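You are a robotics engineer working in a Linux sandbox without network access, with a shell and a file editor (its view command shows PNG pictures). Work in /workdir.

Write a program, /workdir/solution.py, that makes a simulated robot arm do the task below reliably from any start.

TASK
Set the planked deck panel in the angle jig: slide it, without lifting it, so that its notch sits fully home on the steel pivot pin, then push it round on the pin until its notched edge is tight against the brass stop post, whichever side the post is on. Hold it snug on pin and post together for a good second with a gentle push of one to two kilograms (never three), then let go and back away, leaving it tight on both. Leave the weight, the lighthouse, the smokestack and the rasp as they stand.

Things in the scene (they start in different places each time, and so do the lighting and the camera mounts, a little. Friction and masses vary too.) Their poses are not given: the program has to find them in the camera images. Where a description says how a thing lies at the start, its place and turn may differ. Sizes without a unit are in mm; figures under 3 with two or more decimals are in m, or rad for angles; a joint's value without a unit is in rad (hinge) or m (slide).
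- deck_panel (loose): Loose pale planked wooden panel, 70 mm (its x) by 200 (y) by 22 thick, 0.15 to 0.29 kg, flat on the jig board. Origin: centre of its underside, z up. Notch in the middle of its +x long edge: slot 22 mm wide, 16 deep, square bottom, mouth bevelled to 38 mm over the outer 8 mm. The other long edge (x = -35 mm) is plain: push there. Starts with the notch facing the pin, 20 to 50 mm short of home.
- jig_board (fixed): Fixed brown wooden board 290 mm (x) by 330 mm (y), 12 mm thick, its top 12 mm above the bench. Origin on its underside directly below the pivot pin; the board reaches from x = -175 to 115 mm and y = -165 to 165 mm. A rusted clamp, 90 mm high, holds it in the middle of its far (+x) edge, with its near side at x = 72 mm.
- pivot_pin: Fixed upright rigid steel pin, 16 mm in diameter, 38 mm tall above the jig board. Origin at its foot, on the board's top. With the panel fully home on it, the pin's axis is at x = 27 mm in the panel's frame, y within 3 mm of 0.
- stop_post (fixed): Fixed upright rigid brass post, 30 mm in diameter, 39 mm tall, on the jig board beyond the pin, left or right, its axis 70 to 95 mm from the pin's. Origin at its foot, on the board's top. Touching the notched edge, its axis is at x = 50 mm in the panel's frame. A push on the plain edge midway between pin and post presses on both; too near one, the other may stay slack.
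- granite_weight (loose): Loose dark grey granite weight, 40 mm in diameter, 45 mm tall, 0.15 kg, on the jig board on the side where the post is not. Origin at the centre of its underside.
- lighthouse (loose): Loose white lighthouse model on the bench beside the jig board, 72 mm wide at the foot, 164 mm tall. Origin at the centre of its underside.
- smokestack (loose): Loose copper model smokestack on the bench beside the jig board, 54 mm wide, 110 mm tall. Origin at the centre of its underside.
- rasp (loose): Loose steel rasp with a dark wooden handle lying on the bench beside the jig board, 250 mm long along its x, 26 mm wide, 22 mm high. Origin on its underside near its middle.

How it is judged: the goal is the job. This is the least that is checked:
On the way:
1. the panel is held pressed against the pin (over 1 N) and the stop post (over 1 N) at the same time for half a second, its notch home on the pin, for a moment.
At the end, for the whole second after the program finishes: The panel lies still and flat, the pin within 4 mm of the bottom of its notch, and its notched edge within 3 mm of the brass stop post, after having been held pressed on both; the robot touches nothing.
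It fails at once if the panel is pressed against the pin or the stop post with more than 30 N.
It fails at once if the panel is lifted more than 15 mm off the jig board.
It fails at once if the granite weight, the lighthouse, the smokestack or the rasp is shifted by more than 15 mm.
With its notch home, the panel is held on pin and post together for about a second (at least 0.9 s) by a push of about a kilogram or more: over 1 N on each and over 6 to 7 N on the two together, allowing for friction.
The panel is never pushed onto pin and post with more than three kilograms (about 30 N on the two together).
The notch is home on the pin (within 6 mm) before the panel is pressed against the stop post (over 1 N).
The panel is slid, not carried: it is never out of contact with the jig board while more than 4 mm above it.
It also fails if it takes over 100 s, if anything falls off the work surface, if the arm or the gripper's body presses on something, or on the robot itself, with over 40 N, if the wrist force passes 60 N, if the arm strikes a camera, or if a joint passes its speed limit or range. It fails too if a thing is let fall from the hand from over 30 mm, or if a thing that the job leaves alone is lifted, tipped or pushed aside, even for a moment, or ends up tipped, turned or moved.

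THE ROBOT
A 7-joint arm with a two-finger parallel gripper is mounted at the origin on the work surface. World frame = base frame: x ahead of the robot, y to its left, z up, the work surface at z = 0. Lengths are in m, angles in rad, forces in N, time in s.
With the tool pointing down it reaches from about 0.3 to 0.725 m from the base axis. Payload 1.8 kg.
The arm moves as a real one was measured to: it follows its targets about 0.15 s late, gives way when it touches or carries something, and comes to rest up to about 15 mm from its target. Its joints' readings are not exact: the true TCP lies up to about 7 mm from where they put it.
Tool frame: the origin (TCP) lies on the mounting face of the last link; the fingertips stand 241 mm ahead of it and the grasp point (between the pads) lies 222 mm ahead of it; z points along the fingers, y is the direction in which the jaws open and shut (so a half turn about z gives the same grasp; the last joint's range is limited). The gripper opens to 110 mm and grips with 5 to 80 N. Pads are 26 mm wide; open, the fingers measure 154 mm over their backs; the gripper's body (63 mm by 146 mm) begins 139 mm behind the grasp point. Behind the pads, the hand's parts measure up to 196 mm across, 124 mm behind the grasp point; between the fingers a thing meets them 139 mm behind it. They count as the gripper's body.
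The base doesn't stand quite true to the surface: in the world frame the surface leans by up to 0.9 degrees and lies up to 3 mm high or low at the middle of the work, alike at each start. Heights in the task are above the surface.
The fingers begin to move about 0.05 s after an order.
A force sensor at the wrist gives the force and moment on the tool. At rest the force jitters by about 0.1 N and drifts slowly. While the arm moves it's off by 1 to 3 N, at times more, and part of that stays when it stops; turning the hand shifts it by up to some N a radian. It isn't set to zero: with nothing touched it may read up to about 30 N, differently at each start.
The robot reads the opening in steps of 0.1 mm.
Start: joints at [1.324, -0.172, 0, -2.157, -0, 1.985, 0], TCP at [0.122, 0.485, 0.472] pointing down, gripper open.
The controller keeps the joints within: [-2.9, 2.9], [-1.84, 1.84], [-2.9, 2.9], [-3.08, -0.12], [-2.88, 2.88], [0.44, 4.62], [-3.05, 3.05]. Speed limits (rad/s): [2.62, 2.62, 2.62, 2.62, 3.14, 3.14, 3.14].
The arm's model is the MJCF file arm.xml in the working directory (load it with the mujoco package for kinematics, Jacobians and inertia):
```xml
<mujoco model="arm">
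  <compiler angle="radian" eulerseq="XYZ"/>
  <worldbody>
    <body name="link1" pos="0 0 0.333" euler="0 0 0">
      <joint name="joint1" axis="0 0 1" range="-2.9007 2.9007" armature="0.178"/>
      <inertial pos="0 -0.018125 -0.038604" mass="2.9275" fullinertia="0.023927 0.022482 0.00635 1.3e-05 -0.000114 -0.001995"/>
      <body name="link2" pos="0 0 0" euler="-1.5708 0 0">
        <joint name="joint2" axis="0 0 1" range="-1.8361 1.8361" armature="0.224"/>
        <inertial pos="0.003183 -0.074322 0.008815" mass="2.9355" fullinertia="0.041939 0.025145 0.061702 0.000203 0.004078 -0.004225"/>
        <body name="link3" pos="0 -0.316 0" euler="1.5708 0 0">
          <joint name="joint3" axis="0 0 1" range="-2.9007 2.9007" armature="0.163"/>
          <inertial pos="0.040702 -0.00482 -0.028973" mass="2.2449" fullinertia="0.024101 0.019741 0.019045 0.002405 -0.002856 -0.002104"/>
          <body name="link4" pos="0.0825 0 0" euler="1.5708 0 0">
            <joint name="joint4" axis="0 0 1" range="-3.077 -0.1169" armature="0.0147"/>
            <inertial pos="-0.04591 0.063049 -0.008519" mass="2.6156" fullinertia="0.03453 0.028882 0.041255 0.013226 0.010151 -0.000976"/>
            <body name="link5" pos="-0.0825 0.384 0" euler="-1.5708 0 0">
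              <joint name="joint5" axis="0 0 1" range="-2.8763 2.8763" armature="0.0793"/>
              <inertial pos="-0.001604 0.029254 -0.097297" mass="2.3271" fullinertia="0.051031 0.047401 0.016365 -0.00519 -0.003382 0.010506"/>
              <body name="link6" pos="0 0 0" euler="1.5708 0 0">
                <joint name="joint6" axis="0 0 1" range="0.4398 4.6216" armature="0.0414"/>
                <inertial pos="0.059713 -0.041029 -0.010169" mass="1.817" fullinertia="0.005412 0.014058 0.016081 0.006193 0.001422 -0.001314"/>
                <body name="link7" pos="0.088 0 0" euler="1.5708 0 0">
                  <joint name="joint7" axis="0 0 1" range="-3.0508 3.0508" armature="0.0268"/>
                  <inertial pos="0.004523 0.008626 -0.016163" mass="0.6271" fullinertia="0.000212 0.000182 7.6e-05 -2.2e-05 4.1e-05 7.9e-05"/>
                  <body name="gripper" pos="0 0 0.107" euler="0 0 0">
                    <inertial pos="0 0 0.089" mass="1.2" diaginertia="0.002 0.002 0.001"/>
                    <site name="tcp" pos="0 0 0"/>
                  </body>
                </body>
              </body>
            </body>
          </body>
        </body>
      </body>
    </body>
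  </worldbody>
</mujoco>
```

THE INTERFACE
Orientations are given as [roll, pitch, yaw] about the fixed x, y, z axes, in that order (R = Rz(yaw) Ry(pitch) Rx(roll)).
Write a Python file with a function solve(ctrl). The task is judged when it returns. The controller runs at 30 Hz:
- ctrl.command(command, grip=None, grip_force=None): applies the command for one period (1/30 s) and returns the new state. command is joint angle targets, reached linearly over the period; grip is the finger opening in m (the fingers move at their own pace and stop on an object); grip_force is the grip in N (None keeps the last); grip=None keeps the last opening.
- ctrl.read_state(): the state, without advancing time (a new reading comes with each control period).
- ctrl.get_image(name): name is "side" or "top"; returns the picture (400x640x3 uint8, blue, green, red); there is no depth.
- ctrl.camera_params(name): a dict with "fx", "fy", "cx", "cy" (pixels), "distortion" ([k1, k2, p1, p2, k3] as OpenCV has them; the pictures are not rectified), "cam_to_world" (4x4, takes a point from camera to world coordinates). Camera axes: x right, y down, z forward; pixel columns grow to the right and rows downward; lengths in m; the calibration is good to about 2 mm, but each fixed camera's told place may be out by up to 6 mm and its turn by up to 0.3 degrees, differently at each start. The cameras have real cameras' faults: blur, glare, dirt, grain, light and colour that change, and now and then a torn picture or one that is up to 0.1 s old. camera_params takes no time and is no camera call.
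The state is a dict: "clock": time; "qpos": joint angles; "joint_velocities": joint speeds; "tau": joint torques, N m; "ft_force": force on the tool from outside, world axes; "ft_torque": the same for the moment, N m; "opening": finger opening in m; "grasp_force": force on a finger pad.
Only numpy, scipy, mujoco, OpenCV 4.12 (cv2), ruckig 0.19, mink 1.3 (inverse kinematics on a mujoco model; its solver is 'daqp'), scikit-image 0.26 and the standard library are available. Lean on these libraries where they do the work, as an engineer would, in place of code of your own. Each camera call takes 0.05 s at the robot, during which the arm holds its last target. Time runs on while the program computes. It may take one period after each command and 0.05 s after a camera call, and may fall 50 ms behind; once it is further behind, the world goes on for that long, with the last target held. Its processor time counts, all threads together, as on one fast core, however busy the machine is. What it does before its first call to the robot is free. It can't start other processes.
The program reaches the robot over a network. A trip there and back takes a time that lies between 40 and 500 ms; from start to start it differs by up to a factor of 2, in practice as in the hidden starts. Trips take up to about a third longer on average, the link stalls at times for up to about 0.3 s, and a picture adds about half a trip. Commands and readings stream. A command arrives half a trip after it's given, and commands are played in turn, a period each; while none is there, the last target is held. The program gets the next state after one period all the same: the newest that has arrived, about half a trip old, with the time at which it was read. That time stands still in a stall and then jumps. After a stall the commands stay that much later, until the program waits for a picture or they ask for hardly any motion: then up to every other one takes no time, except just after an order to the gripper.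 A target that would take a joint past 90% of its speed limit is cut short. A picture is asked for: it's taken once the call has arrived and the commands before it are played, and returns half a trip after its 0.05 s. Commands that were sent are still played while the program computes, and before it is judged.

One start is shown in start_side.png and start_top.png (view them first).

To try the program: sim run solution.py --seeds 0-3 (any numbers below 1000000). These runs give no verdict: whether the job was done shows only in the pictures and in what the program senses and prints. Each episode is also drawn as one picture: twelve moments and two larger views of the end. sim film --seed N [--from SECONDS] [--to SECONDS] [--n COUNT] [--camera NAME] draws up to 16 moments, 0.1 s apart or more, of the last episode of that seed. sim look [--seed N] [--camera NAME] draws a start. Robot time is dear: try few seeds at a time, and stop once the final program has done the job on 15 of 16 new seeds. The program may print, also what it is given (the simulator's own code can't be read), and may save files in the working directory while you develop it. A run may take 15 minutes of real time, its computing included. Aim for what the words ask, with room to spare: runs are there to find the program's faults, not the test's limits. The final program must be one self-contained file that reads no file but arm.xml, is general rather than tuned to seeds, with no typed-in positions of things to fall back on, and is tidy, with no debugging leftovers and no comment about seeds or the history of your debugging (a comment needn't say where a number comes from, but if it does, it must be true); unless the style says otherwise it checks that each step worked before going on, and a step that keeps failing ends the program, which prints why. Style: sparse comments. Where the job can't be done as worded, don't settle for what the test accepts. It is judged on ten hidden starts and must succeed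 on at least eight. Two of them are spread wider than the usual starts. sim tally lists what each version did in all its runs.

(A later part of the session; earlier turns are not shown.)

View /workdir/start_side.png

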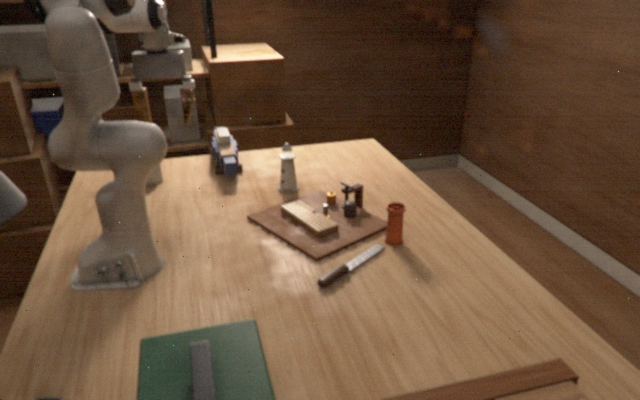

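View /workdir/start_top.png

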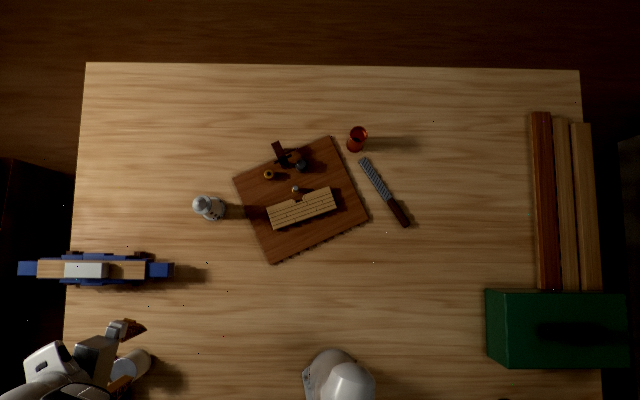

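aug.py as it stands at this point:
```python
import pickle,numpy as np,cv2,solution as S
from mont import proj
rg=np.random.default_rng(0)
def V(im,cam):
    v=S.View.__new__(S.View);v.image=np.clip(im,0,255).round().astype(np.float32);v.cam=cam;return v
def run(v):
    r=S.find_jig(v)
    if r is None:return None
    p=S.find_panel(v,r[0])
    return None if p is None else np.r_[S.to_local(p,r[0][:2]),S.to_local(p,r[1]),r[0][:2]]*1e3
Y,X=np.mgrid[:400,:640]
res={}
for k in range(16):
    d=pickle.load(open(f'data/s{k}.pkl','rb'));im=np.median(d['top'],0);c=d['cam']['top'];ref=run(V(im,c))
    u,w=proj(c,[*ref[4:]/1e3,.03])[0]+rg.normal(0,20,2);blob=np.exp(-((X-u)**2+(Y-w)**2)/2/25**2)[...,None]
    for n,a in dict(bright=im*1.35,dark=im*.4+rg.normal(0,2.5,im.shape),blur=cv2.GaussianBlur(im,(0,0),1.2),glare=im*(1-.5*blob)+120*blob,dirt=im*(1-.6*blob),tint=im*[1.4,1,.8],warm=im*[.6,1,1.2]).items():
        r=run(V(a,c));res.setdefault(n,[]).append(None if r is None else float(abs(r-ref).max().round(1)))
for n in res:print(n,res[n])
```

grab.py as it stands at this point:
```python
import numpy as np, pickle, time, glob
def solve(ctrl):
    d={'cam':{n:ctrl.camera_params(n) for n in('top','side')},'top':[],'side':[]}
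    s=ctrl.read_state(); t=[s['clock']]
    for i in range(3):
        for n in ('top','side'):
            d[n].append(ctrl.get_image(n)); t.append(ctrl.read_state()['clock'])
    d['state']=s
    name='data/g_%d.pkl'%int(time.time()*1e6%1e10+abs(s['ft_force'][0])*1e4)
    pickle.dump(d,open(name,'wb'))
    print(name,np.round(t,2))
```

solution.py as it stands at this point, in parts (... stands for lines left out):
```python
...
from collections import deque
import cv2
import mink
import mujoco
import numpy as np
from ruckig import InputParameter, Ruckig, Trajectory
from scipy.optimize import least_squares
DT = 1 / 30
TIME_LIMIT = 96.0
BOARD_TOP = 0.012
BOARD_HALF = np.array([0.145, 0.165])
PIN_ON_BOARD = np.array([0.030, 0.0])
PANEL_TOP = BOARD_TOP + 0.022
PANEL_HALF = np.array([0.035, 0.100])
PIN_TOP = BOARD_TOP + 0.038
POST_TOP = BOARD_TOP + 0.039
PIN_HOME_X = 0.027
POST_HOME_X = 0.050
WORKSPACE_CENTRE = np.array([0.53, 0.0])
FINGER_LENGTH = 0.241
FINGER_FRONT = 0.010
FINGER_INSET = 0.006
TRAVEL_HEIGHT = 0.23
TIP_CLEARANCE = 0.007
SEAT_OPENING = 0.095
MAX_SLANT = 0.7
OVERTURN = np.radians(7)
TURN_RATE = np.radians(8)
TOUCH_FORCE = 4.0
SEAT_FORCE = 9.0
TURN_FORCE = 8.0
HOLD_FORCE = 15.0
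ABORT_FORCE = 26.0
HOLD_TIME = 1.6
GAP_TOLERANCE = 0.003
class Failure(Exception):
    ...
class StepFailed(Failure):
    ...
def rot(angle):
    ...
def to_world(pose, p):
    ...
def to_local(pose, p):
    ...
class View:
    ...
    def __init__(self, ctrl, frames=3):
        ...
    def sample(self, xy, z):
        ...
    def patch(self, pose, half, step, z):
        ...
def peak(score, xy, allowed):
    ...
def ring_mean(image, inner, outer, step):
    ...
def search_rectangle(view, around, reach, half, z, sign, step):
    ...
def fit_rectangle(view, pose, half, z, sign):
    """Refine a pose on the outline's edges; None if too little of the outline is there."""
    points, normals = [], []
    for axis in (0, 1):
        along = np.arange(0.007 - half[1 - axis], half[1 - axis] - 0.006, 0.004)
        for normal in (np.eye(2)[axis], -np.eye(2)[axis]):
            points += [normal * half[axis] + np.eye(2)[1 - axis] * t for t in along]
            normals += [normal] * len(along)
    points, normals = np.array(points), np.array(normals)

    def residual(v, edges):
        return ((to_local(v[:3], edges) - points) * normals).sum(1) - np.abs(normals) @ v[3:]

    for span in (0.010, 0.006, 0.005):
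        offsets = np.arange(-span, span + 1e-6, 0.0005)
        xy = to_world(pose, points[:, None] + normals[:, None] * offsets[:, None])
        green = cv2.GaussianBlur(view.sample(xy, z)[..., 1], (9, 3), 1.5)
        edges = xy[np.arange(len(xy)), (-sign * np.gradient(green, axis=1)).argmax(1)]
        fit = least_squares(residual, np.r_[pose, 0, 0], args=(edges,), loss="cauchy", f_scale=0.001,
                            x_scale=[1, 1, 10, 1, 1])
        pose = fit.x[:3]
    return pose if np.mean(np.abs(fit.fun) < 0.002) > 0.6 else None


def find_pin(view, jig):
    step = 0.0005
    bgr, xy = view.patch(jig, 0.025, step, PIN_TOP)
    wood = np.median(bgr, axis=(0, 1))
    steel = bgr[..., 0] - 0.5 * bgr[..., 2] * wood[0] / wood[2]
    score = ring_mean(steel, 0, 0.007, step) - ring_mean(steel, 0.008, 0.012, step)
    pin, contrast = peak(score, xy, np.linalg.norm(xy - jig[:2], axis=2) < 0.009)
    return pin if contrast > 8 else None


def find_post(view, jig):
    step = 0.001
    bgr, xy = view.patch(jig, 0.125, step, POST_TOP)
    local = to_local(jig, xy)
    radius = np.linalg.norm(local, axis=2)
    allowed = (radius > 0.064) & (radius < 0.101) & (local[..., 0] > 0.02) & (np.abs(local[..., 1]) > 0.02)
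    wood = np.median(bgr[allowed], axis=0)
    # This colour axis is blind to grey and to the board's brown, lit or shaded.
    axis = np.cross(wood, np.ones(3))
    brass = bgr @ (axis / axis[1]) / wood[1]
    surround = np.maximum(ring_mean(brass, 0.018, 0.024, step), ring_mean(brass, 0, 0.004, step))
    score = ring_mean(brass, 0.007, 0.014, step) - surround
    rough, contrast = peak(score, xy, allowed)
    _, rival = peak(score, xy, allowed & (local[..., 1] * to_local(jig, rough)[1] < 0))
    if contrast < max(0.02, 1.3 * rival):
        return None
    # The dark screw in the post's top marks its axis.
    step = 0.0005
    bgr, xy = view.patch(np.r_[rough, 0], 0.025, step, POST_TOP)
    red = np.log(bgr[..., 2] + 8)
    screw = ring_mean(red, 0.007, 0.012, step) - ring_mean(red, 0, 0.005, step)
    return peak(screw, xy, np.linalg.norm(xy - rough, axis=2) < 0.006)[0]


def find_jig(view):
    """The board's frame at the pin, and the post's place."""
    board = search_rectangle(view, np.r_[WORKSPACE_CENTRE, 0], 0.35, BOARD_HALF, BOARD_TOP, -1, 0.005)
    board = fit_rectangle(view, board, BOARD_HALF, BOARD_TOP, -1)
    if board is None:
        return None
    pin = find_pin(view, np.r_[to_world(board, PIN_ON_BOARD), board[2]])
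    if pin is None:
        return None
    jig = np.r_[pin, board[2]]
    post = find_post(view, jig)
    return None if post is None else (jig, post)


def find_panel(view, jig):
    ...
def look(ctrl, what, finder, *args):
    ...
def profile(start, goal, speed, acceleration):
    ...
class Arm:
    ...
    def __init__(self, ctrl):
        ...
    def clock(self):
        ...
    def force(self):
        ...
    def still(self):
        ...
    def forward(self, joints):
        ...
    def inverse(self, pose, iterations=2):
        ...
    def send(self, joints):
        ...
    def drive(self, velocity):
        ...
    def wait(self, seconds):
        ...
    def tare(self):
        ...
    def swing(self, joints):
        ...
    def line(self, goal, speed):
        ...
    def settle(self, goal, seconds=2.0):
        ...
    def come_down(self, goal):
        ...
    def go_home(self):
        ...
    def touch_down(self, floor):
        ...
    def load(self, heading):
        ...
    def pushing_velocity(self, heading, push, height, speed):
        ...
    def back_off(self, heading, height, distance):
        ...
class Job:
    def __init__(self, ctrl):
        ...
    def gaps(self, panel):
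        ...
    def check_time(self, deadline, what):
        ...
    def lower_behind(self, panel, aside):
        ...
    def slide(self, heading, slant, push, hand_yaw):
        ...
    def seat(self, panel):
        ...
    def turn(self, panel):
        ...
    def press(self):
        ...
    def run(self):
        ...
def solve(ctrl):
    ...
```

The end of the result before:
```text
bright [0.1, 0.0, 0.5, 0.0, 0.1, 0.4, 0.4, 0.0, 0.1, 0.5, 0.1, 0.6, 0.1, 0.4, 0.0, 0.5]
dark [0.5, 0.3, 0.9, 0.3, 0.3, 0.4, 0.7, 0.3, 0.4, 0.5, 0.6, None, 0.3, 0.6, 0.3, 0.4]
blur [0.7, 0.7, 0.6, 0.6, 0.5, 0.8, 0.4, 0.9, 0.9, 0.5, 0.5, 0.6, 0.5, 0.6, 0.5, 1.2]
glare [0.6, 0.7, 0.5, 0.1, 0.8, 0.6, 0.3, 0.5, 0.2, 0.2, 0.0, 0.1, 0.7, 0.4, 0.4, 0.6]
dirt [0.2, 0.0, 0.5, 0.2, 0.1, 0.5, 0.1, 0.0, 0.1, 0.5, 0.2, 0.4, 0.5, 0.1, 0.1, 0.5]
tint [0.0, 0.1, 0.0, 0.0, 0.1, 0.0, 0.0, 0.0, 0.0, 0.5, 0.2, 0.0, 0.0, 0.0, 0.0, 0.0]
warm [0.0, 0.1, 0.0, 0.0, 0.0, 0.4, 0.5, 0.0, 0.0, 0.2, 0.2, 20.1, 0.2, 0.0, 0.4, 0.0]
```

```bash
cd /workdir; python - <<'E'
s=open('solution.py').read()
a=s.index("def find_post");b=s.index("def find_jig")
s=s[:a]+'''def find_post(view, jig):
    """The post's top is a brass ring round a dark screw."""
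    step = 0.001
    bgr, xy = view.patch(jig, 0.125, step, POST_TOP)
    local = to_local(jig, xy)
    radius = np.linalg.norm(local, axis=2)
    allowed = (radius > 0.064) & (radius < 0.101) & (local[..., 0] > 0.02) & (np.abs(local[..., 1]) > 0.02)
    wood = np.median(bgr[allowed], axis=0)
    # This colour axis is blind to grey and to the board's brown, lit or shaded.
    axis = np.cross(wood, np.ones(3))
    brass = bgr @ (axis / axis[1]) / wood[1]
    surround = np.maximum(ring_mean(brass, 0.018, 0.024, step), ring_mean(brass, 0, 0.004, step))
    ring = ring_mean(brass, 0.007, 0.014, step) - surround
    red = np.log(bgr[..., 2] + 8)
    screw = ring_mean(red, 0.007, 0.012, step) - ring_mean(red, 0, 0.005, step)
    score = np.sqrt(np.maximum(ring, 0) * np.maximum(screw, 0))
    post, contrast = peak(score, xy, allowed)
    _, rival = peak(score, xy, allowed & (np.linalg.norm(xy - post, axis=2) > 0.02))
    if contrast < max(0.03, 1.3 * rival):
        return None
    return peak(screw, xy, np.linalg.norm(xy - post, axis=2) < 0.005)[0]


'''+s[b:]
open('solution.py','w').write(s)
open('s2.py','w').write(s.replace("    if contrast < max(0.03","    R.append((round(float(contrast),2),round(float(rival),2)))\n    if contrast < max(0.03").replace("    return pose if np.mean","    R.append(round(float(np.mean(np.abs(fit.fun) < 0.002)),2))\n    return pose if np.mean")+"\nR=[]\n")
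E
sed 's/solution as S/s2 as S/; s/r=run(V(a,c));/S.R.clear();r=run(V(a,c));(k in(1,5,11) or r is None) and print(k,n,S.R);/' aug.py > aug2.py; python aug2.py
```

```text
1 bright [0.88, (0.46, 0.08), 0.98]
1 dark [0.87, (0.43, 0.11), 0.96]
1 blur [0.94, (0.17, 0.04), 0.94]
1 glare [0.89, (0.21, 0.05), 0.96]
1 dirt [0.88, (0.54, 0.1), 0.97]
1 tint [0.88, (0.51, 0.11), 0.98]
1 warm [0.88, (0.35, 0.08), 0.98]
5 bright [0.81, (0.43, 0.1), 0.94]
5 dark [0.75, (0.33, 0.13), 0.95]
5 blur [0.91, (0.16, 0.06), 0.94]
5 glare [0.83, (0.16, 0.07), 0.94]
5 dirt [0.81, (0.39, 0.1), 0.93]
5 tint [0.81, (0.5, 0.12), 0.94]
5 warm [0.81, (0.32, 0.08), 0.94]
11 bright [0.92, (0.22, 0.06), 0.93]
11 dark [0.87, (0.21, 0.08), 0.9]
11 blur [0.95, (0.08, 0.03), 0.94]
11 glare [0.89, (0.16, 0.03), 0.91]
11 dirt [0.87, (0.24, 0.06), 0.91]
11 tint [0.93, (0.24, 0.06), 0.91]
11 warm [0.93, (0.11, 0.05), 0.91]
bright [0.1, 0.0, 0.5, 0.0, 0.0, 0.0, 0.1, 0.0, 0.1, 0.1, 0.1, 0.6, 0.1, 0.1, 0.0, 0.6]
dark [0.5, 0.2, 0.4, 0.4, 0.8, 0.6, 0.2, 0.3, 0.9, 0.5, 0.7, 0.2, 0.7, 0.6, 0.5, 0.5]
blur [0.7, 1.2, 0.6, 0.7, 0.3, 0.3, 0.4, 0.9, 1.1, 0.4, 0.6, 0.5, 0.5, 1.0, 0.4, 1.4]
glare [0.6, 0.7, 0.5, 0.1, 1.1, 0.2, 0.1, 0.5, 0.2, 0.2, 0.0, 0.1, 0.2, 0.1, 0.2, 0.6]
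dirt [0.2, 0.0, 0.5, 0.2, 0.1, 0.1, 0.1, 0.0, 0.1, 0.1, 0.1, 0.2, 0.0, 0.1, 0.1, 0.6]
tint [0.0, 0.0, 0.0, 0.0, 0.0, 0.0, 0.0, 0.0, 0.0, 0.0, 0.0, 0.0, 0.0, 0.0, 0.0, 0.0]
warm [0.0, 0.0, 0.0, 0.0, 0.0, 0.0, 0.0, 0.0, 0.0, 0.0, 0.0, 0.0, 0.0, 0.0, 0.0, 0.0]
```

```bash
cd /workdir; sim run solution.py --seeds 100-103
```

```text
seed 100: ran (49.53 s, 0.4 s of it while the program computed)
  peaks (forces smoothed over 0.04 s; joint_speed as a share of its limit): {'wrist_N': 16.11, 'joint_speed': 0.57}
  printed:
    The panel is 21.8 mm from home on the pin, 74.7 mm from the post.
    The panel is -0.5 mm from home on the pin, 53.3 mm from the post.
    The panel is 0.1 mm from home on the pin, 0.6 mm from the post.
    Done: the panel is tight on pin and post.
seed 101: ran (50.87 s, 0.53 s of it while the program computed)
  peaks (forces smoothed over 0.04 s; joint_speed as a share of its limit): {'wrist_N': 15.77, 'joint_speed': 0.54}
  printed:
    The panel is 26.4 mm from home on the pin, 73.8 mm from the post.
    The panel is -0.6 mm from home on the pin, 46.3 mm from the post.
    The panel is -0.1 mm from home on the pin, -0.2 mm from the post.
    Done: the panel is tight on pin and post.
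seed 102: ran (50.33 s, 0.45 s of it while the program computed)
  peaks (forces smoothed over 0.04 s; joint_speed as a share of its limit): {'wrist_N': 16.83, 'joint_speed': 0.54}
  printed:
    The panel is 45.0 mm from home on the pin, 92.8 mm from the post.
    The panel is -1.2 mm from home on the pin, 47.4 mm from the post.
    The panel is -1.1 mm from home on the pin, 1.0 mm from the post.
    Done: the panel is tight on pin and post.
seed 103: ran (53.32 s, 0.39 s of it while the program computed)
  peaks (forces smoothed over 0.04 s; joint_speed as a share of its limit): {'wrist_N': 15.41, 'joint_speed': 0.57}
  printed:
    The panel is 33.4 mm from home on the pin, 88.6 mm from the post.
    The panel is -0.5 mm from home on the pin, 55.3 mm from the post.
    The panel is -1.0 mm from home on the pin, -0.3 mm from the post.
    Done: the panel is tight on pin and post.
seed 100 drawn, picture: /workdir/pics/film_26_100.png
seed 101 drawn, picture: /workdir/pics/film_26_101.png
seed 102 drawn, picture: /workdir/pics/film_26_102.png
seed 103 drawn, picture: /workdir/pics/film_26_103.png
4 run
```

```bash
cd /workdir; sim run solution.py --seeds 104-109 | tee l1 | grep -v drawn; sim run solution.py --seeds 110-115 | tee l2 | grep -v drawn; python - <<'E'
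import cv2,glob,numpy as np
o=[];p=[]
for k in range(100,116):
    im=cv2.imread(glob.glob(f'pics/film_*_{k}.png')[0])
    o.append(cv2.resize(im[775:1045,160:480],None,fx=1.5,fy=1.5,interpolation=cv2.INTER_CUBIC))
    p.append(np.hstack([cv2.resize(im[55:185,x+90:x+240],None,fx=1.6,fy=1.6,interpolation=cv2.INTER_CUBIC) if i==0 else cv2.resize(im[505:635,990:1140],None,fx=1.6,fy=1.6,interpolation=cv2.INTER_CUBIC) for i,x in enumerate((0,0))]))
cv2.imwrite('pics/m.png',np.vstack([np.hstack(o[i:i+4]) for i in range(0,16,4)]))
cv2.imwrite('pics/m2.png',np.vstack([np.hstack(p[i:i+4]) for i in range(0,16,4)]))
E
```

View /workdir/pics/m.png

View /workdir/pics/m2.png

```text
seed 104: ran (51.52 s, 0.45 s of it while the program computed)
  peaks (forces smoothed over 0.04 s; joint_speed as a share of its limit): {'wrist_N': 16.2, 'joint_speed': 0.57}
  printed:
    The panel is 45.6 mm from home on the pin, 91.9 mm from the post.
    The panel is -0.7 mm from home on the pin, 46.7 mm from the post.
    The panel is -0.7 mm from home on the pin, 0.6 mm from the post.
    Done: the panel is tight on pin and post.
seed 105: ran (50.03 s, 0.54 s of it while the program computed)
  peaks (forces smoothed over 0.04 s; joint_speed as a share of its limit): {'wrist_N': 15.47, 'joint_speed': 0.55}
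  printed:
    The panel is 33.1 mm from home on the pin, 80.6 mm from the post.
    The panel is -0.9 mm from home on the pin, 46.0 mm from the post.
    The panel is -0.6 mm from home on the pin, -1.0 mm from the post.
    Done: the panel is tight on pin and post.
seed 106: ran (5.0 s, 1.12 s of it while the program computed)
  peaks (forces smoothed over 0.04 s; joint_speed as a share of its limit): {'wrist_N': 0.04, 'joint_speed': 0.0}
  printed:
    Stopped: cannot make out the jig in the top camera
seed 107: ran (50.43 s, 0.37 s of it while the program computed)
  peaks (forces smoothed over 0.04 s; joint_speed as a share of its limit): {'wrist_N': 15.72, 'joint_speed': 0.54}
  printed:
    The panel is 40.0 mm from home on the pin, 99.1 mm from the post.
    The panel is -0.7 mm from home on the pin, 57.7 mm from the post.
    The panel is -0.2 mm from home on the pin, -0.5 mm from the post.
    Done: the panel is tight on pin and post.
seed 108: ran (51.2 s, 0.42 s of it while the program computed)
  peaks (forces smoothed over 0.04 s; joint_speed as a share of its limit): {'wrist_N': 16.24, 'joint_speed': 0.54}
  printed:
    The panel is 33.2 mm from home on the pin, 89.4 mm from the post.
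    The panel is -0.8 mm from home on the pin, 54.6 mm from the post.
    The panel is -0.3 mm from home on the pin, -0.8 mm from the post.
    Done: the panel is tight on pin and post.
seed 109: ran (49.22 s, 0.42 s of it while the program computed)
  peaks (forces smoothed over 0.04 s; joint_speed as a share of its limit): {'wrist_N': 16.07, 'joint_speed': 0.54}
  printed:
    The panel is 21.4 mm from home on the pin, 69.0 mm from the post.
    The panel is -0.7 mm from home on the pin, 46.2 mm from the post.
    The panel is 0.3 mm from home on the pin, -0.5 mm from the post.
    Done: the panel is tight on pin and post.
6 run
seed 110: ran (51.15 s, 0.57 s of it while the program computed)
  peaks (forces smoothed over 0.04 s; joint_speed as a share of its limit): {'wrist_N': 15.79, 'joint_speed': 0.54}
  printed:
    The panel is 34.0 mm from home on the pin, 74.9 mm from the post.
    The panel is -0.9 mm from home on the pin, 40.7 mm from the post.
    The panel is -1.2 mm from home on the pin, -0.0 mm from the post.
    Done: the panel is tight on pin and post.
seed 111: ran (51.7 s, 0.4 s of it while the program computed)
  peaks (forces smoothed over 0.04 s; joint_speed as a share of its limit): {'wrist_N': 15.39, 'joint_speed': 0.54}
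  printed:
    The panel is 39.0 mm from home on the pin, 91.9 mm from the post.
    The panel is -0.8 mm from home on the pin, 51.8 mm from the post.
    The panel is -0.4 mm from home on the pin, -0.5 mm from the post.
    Done: the panel is tight on pin and post.
seed 112: ran (49.18 s, 0.57 s of it while the program computed)
  peaks (forces smoothed over 0.04 s; joint_speed as a share of its limit): {'wrist_N': 15.7, 'joint_speed': 0.54}
  printed:
    The panel is 46.1 mm from home on the pin, 78.1 mm from the post.
    The panel is -0.7 mm from home on the pin, 29.8 mm from the post.
    The panel is -0.6 mm from home on the pin, 0.4 mm from the post.
    Done: the panel is tight on pin and post.
seed 113: ran (49.25 s, 0.62 s of it while the program computed)
  peaks (forces smoothed over 0.04 s; joint_speed as a share of its limit): {'wrist_N': 15.49, 'joint_speed': 0.59}
  printed:
    The panel is 34.6 mm from home on the pin, 67.2 mm from the post.
    The panel is -0.9 mm from home on the pin, 32.4 mm from the post.
    The panel is -1.2 mm from home on the pin, -0.2 mm from the post.
    Done: the panel is tight on pin and post.
seed 114: ran (4.85 s, 0.97 s of it while the program computed)
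  peaks (forces smoothed over 0.04 s; joint_speed as a share of its limit): {'wrist_N': 0.04, 'joint_speed': 0.0}
  printed:
    Stopped: cannot make out the jig in the top camera
seed 115: ran (51.37 s, 0.67 s of it while the program computed)
  peaks (forces smoothed over 0.04 s; joint_speed as a share of its limit): {'wrist_N': 16.52, 'joint_speed': 0.54}
  printed:
    The panel is 42.8 mm from home on the pin, 90.3 mm from the post.
    The panel is -0.4 mm from home on the pin, 46.4 mm from the post.
    The panel is 0.4 mm from home on the pin, -0.3 mm from the post.
    Done: the panel is tight on pin and post.
6 run
Traceback (most recent call last):
  File "<stdin>", line 4, in <module>
IndexError: list index out of range
```

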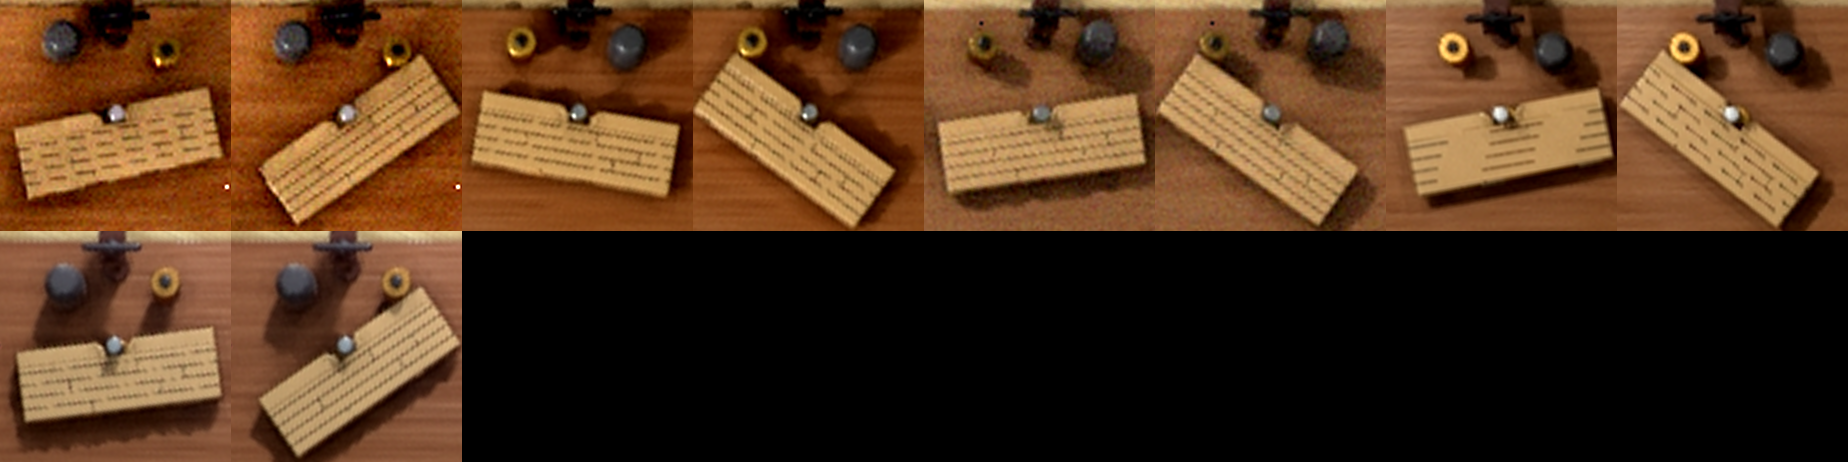

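```text
The path /workdir/pics/m2.png does not exist. Please provide a valid path.
```

```bash
cd /workdir; grep drawn l1 l2; sed -i "s/for n in ('top','side'):/for n in ('top',):/" grab.py; for s in 106,114 16-45; do sim run grab.py --seeds $s > log; awk '/^seed/{s=$2; sub(":","",s)} /data\/g_/{print "mv "$1" data/s"s".pkl"}' log | sh; done
cat > chk.py <<'E'
import pickle,numpy as np,cv2
s=open('solution.py').read()
exec(s.replace("    if contrast < max(0.03","    R.append((round(float(contrast),2),round(float(rival),2)))\n    if contrast < max(0.03").replace("    return pose if np.mean","    R.append((pose.round(2).tolist(),round(float(np.mean(np.abs(fit.fun) < 0.002)),2),(fit.x[3:]*1e3).round(1).tolist()))\n    return pose if np.mean").replace("    return pin if","    R.append((round(float(contrast)),round(float(np.linalg.norm(pin-jig[:2])*1e3))))\n    return pin if"))
bad=[]
for k in [*range(46),106,114]:
    R=[];d=pickle.load(open(f'data/s{k}.pkl','rb'));v=View.__new__(View);v.image=np.median(d['top'],0).astype(np.float32);v.cam=d['cam']['top']
    r=find_jig(v);p=r and find_panel(v,r[0])
    print(k,'FAIL' if p is None else '',R)
    if p is None:bad.append(cv2.resize(v.image[60:330,130:510].astype(np.uint8),None,fx=2.4,fy=2.4,interpolation=cv2.INTER_CUBIC))
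if bad:
    if len(bad)%2:bad.append(bad[0]*0)
    cv2.imwrite('pics/m.png',np.vstack([np.hstack(bad[i:i+2]) for i in range(0,len(bad),2)]))
E
python chk.py
```

View /workdir/pics/m.png

```text
l1:seed 104 drawn, picture: /workdir/pics/film_32_104.png
l1:seed 105 drawn, picture: /workdir/pics/film_32_105.png
l1:seed 107 drawn, picture: /workdir/pics/film_32_107.png
l1:seed 108 drawn, picture: /workdir/pics/film_32_108.png
l1:seed 109 drawn, picture: /workdir/pics/film_32_109.png
l2:seed 110 drawn, picture: /workdir/pics/film_38_110.png
l2:seed 111 drawn, picture: /workdir/pics/film_38_111.png
l2:seed 112 drawn, picture: /workdir/pics/film_38_112.png
l2:seed 113 drawn, picture: /workdir/pics/film_38_113.png
l2:seed 115 drawn, picture: /workdir/pics/film_38_115.png
0  [([0.57, -0.14, -0.39], 0.9, [2.0, 1.1]), (60, 3), (0.75, 0.14), ([0.54, -0.14, -0.58], 0.94, [1.1, -0.0])]
1  [([0.49, 0.23, 0.51], 0.88, [1.4, -0.1]), (74, 3), (0.46, 0.08), ([0.47, 0.21, 0.62], 0.98, [-0.1, -0.5])]
2  [([0.48, -0.15, -0.57], 0.87, [2.9, 1.4]), (37, 3), (1.16, 0.21), ([0.45, -0.14, -0.5], 0.94, [0.3, -0.2])]
3  [([0.46, -0.04, 0.24], 0.93, [2.5, 1.3]), (58, 4), (0.77, 0.17), ([0.43, -0.04, 0.28], 0.95, [0.0, -0.0])]
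4  [([0.57, -0.06, -0.37], 0.86, [1.4, 0.3]), (54, 5), (0.75, 0.17), ([0.55, -0.05, -0.25], 0.94, [-0.2, -0.9])]
5  [([0.48, 0.08, -0.11], 0.81, [2.7, 3.4]), (68, 7), (0.43, 0.1), ([0.45, 0.08, 0.07], 0.94, [0.1, -0.7])]
6  [([0.5, -0.05, -0.09], 0.93, [1.8, 1.2]), (76, 3), (0.65, 0.1), ([0.45, -0.04, 0.11], 0.97, [0.3, -0.5])]
7  [([0.53, -0.03, -0.47], 0.86, [2.4, 1.5]), (54, 5), (0.96, 0.17), ([0.49, -0.01, -0.49], 0.94, [0.5, -0.5])]
8  [([0.6, 0.1, 0.17], 0.96, [2.2, 1.2]), (66, 3), (0.67, 0.22), ([0.56, 0.09, 0.05], 0.93, [0.1, -0.0])]
9  [([0.63, -0.07, 0.24], 0.8, [2.9, 3.1]), (64, 6), (0.45, 0.12), ([0.6, -0.08, 0.38], 0.95, [0.2, 0.6])]
10  [([0.56, -0.03, -0.25], 0.9, [1.9, 0.4]), (58, 3), (0.76, 0.15), ([0.54, -0.02, -0.14], 0.93, [0.0, -0.6])]
11  [([0.5, -0.1, -0.38], 0.93, [0.6, 1.0]), (69, 4), (0.21, 0.05), ([0.47, -0.08, -0.47], 0.91, [-0.1, -0.5])]
12  [([0.54, 0.06, -0.23], 0.87, [3.4, 0.8]), (73, 4), (0.71, 0.13), ([0.5, 0.07, -0.32], 0.94, [0.1, -0.4])]
13  [([0.62, 0.16, -0.05], 0.84, [2.8, 0.8]), (59, 4), (0.57, 0.15), ([0.58, 0.17, -0.07], 0.97, [0.2, 0.3])]
14  [([0.52, -0.15, 0.13], 0.8, [2.7, 3.0]), (51, 5), (0.59, 0.11), ([0.49, -0.16, 0.23], 0.95, [0.1, 0.6])]
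15  [([0.53, 0.16, -0.19], 0.89, [2.7, 2.5]), (96, 2), (0.7, 0.13), ([0.51, 0.18, -0.02], 0.94, [0.3, 0.0])]
16  [([0.49, 0.1, 0.25], 0.94, [2.5, 2.4]), (60, 4), (0.74, 0.16), ([0.45, 0.1, 0.33], 0.95, [0.0, -0.4])]
17  [([0.56, 0.0, 0.02], 0.91, [0.7, 3.5]), (44, 6), (0.66, 0.14), ([0.52, 0.01, 0.22], 0.94, [-0.0, -0.3])]
18  [([0.6, 0.07, -0.27], 0.92, [1.3, 0.6]), (79, 3), (0.42, 0.13), ([0.57, 0.09, -0.11], 0.94, [0.1, -0.6])]
19  [([0.55, 0.16, -0.17], 0.91, [0.5, 3.5]), (48, 7), (0.76, 0.14), ([0.53, 0.17, -0.12], 0.93, [-0.4, -0.6])]
20  [([0.54, -0.07, -0.06], 0.98, [1.5, 1.3]), (68, 3), (0.71, 0.31), ([0.51, -0.08, -0.23], 0.94, [0.3, 0.2])]
21  [([0.59, -0.04, -0.29], 0.88, [2.2, 2.8]), (49, 4), (0.92, 0.18), ([0.55, -0.02, -0.41], 0.94, [0.4, 0.1])]
22  [([0.55, -0.18, -0.02], 0.97, [0.4, 0.4]), (30, 2), (1.94, 0.28), ([0.52, -0.18, -0.09], 0.94, [0.1, 0.2])]
23  [([0.6, -0.04, -0.46], 0.8, [2.4, 2.1]), (50, 5), (0.61, 0.1), ([0.56, -0.02, -0.48], 0.94, [0.4, -0.5])]
24 FAIL [([0.56, -0.03, 0.11], 0.89, [1.0, 3.3]), (49, 6), (0.25, 0.24)]
25  [([0.51, -0.16, -0.24], 0.83, [2.0, -0.9]), (49, 4), (0.72, 0.1), ([0.49, -0.14, -0.12], 0.94, [-0.1, -0.5])]
26  [([0.55, -0.18, -0.02], 0.94, [1.4, 3.5]), (49, 8), (0.48, 0.11), ([0.52, -0.18, -0.01], 0.93, [-0.1, 0.0])]
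27  [([0.56, 0.05, -0.07], 0.89, [1.9, 0.9]), (56, 3), (0.83, 0.2), ([0.52, 0.05, 0.09], 0.93, [0.1, -0.2])]
28  [([0.51, 0.11, -0.14], 0.96, [1.0, 0.5]), (52, 3), (0.46, 0.09), ([0.47, 0.12, -0.31], 0.93, [0.2, -0.3])]
29  [([0.49, -0.06, -0.3], 0.85, [0.4, 3.6]), (49, 8), (0.75, 0.16), ([0.47, -0.05, -0.15], 0.94, [-0.2, -0.7])]
30  [([0.5, -0.07, -0.13], 0.86, [1.7, 0.8]), (59, 1), (1.01, 0.17), ([0.46, -0.06, -0.17], 0.97, [-0.1, -0.9])]
31  [([0.6, -0.08, 0.1], 0.86, [1.5, 3.5]), (57, 8), (1.05, 0.32), ([0.57, -0.07, -0.01], 0.93, [0.2, -0.2])]
32  [([0.51, -0.07, 0.06], 0.92, [1.8, 3.3]), (43, 6), (0.55, 0.11), ([0.47, -0.07, 0.15], 0.94, [-0.1, -0.1])]
33  [([0.52, 0.1, 0.11], 0.91, [1.2, 0.4]), (48, 3), (0.91, 0.2), ([0.48, 0.09, 0.04], 0.93, [-0.0, -0.4])]
34  [([0.57, -0.03, -0.08], 0.92, [2.2, 0.7]), (55, 3), (0.68, 0.1), ([0.55, -0.02, -0.2], 0.92, [0.6, -0.4])]
35  [([0.51, -0.12, 0.13], 0.88, [3.0, 2.2]), (50, 2), (0.4, 0.11), ([0.49, -0.13, 0.07], 0.95, [0.2, 0.6])]
36  [([0.48, -0.13, -0.28], 0.94, [2.0, 1.9]), (54, 3), (0.48, 0.11), ([0.45, -0.12, -0.11], 0.93, [0.0, 0.2])]
37  [([0.54, -0.0, 0.07], 0.95, [2.5, 1.3]), (57, 3), (0.36, 0.08), ([0.52, 0.0, -0.07], 0.94, [0.4, -0.3])]
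38  [([0.54, -0.12, 0.06], 0.89, [3.4, 1.0]), (54, 5), (0.87, 0.15), ([0.51, -0.13, 0.13], 0.94, [0.2, 0.1])]
39  [([0.5, -0.02, -0.14], 0.86, [2.0, 3.3]), (38, 6), (0.38, 0.07), ([0.48, -0.01, -0.25], 0.94, [-0.1, -0.5])]
40  [([0.62, -0.01, -0.39], 0.79, [2.8, 0.1]), (64, 2), (0.7, 0.12), ([0.57, 0.0, -0.57], 0.96, [0.9, -0.7])]
41  [([0.54, -0.02, 0.17], 0.88, [0.7, 3.3]), (50, 4), (0.66, 0.19), ([0.51, -0.01, 0.15], 0.96, [-0.1, -0.2])]
42  [([0.51, 0.02, 0.27], 0.88, [2.2, 3.4]), (43, 7), (0.71, 0.19), ([0.48, 0.02, 0.4], 0.98, [-0.0, -0.1])]
43  [([0.5, -0.16, 0.04], 0.9, [0.8, 3.2]), (43, 7), (0.87, 0.18), ([0.48, -0.15, -0.05], 0.93, [0.0, 0.2])]
44  [([0.61, -0.01, 0.33], 0.77, [3.0, 1.6]), (53, 6), (0.41, 0.1), ([0.59, -0.01, 0.5], 0.96, [0.0, -0.0])]
45  [([0.5, -0.09, 0.09], 0.96, [1.6, 0.7]), (54, 3), (0.53, 0.1), ([0.47, -0.09, 0.11], 0.94, [-0.1, -0.1])]
106 FAIL [([0.54, -0.02, 0.06], 0.91, [2.2, 0.7]), (57, 2), (0.11, 0.1)]
114 FAIL [([0.49, -0.03, 0.38], 0.89, [1.7, 3.0]), (70, 6), (0.17, 0.15)]
```

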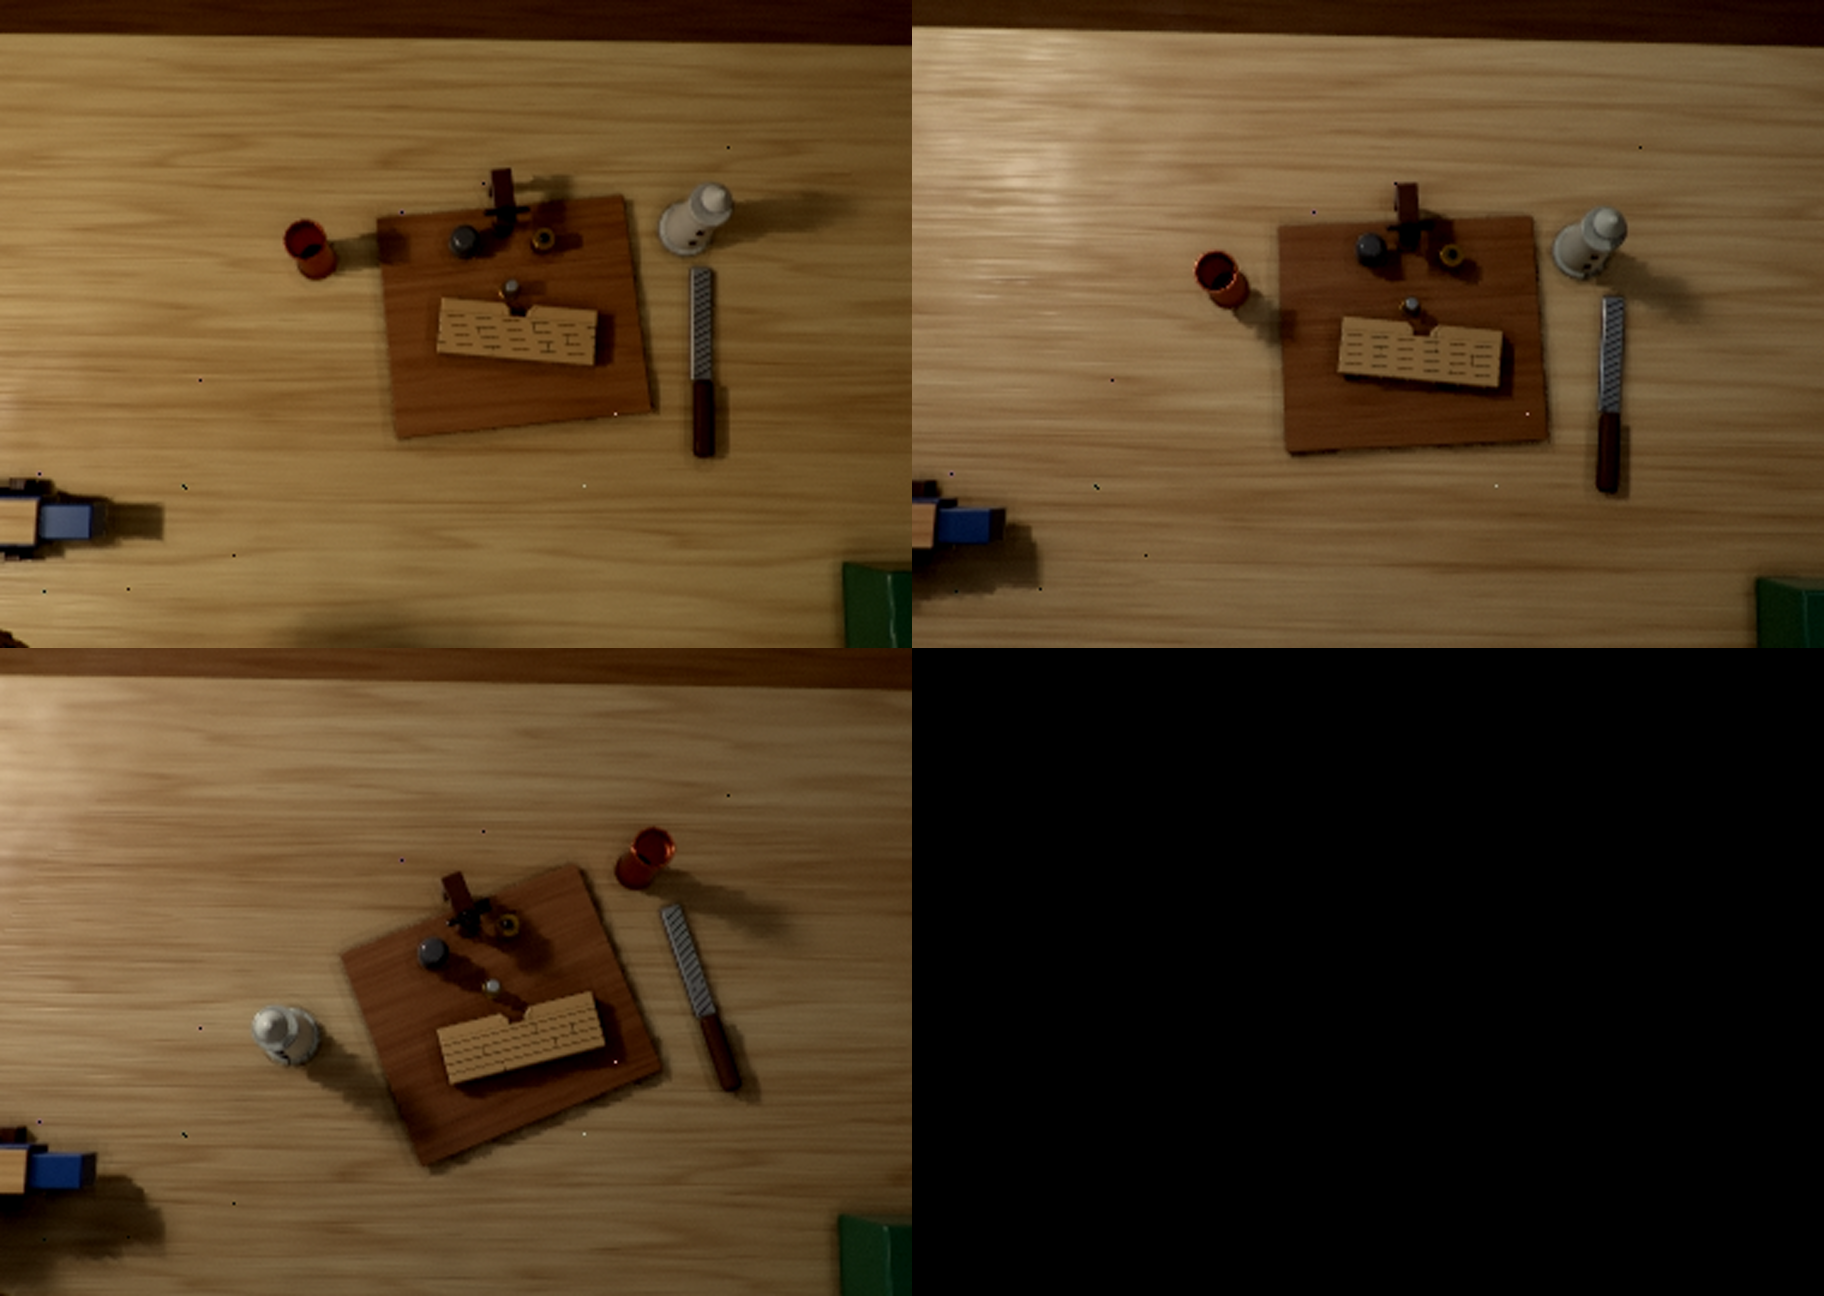

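```bash
cd /workdir; cat > chk2.py <<'E'
import pickle,numpy as np,cv2
s=open('solution.py').read()
exec(s.replace("    if contrast < max(0.03","    R.append((bgr,brass,ring,screw,wood,allowed))\n    if contrast < max(0.03"))
o=[]
for k in [24,106,114,37,11]:
    R=[];d=pickle.load(open(f'data/s{k}.pkl','rb'));v=View.__new__(View);v.image=np.median(d['top'],0).astype(np.float32);v.cam=d['cam']['top']
    find_jig(v);b,br,ri,sc,w,al=R[0];print(w)
    g=lambda x:np.dstack([128+x]*3)
    o.append(cv2.resize(np.hstack([np.clip(x,0,255).astype(np.uint8)[:110:-1,::-1] for x in(b*2,g(br*300),g(ri*400*al),g(sc*120*al))]),None,fx=1.9,fy=1.9))
cv2.imwrite('pics/m.png',np.vstack(o))
E
python chk2.py
```

View /workdir/pics/m.png

```text
[ 0.       21.652966 43.7748  ]
[ 0.66957295 22.584007   38.8552    ]
[ 2.6087785 24.31522   42.858902 ]
[ 42.16569  74.52729 116.47195]
[ 63.3854    94.556366 122.98332 ]
```

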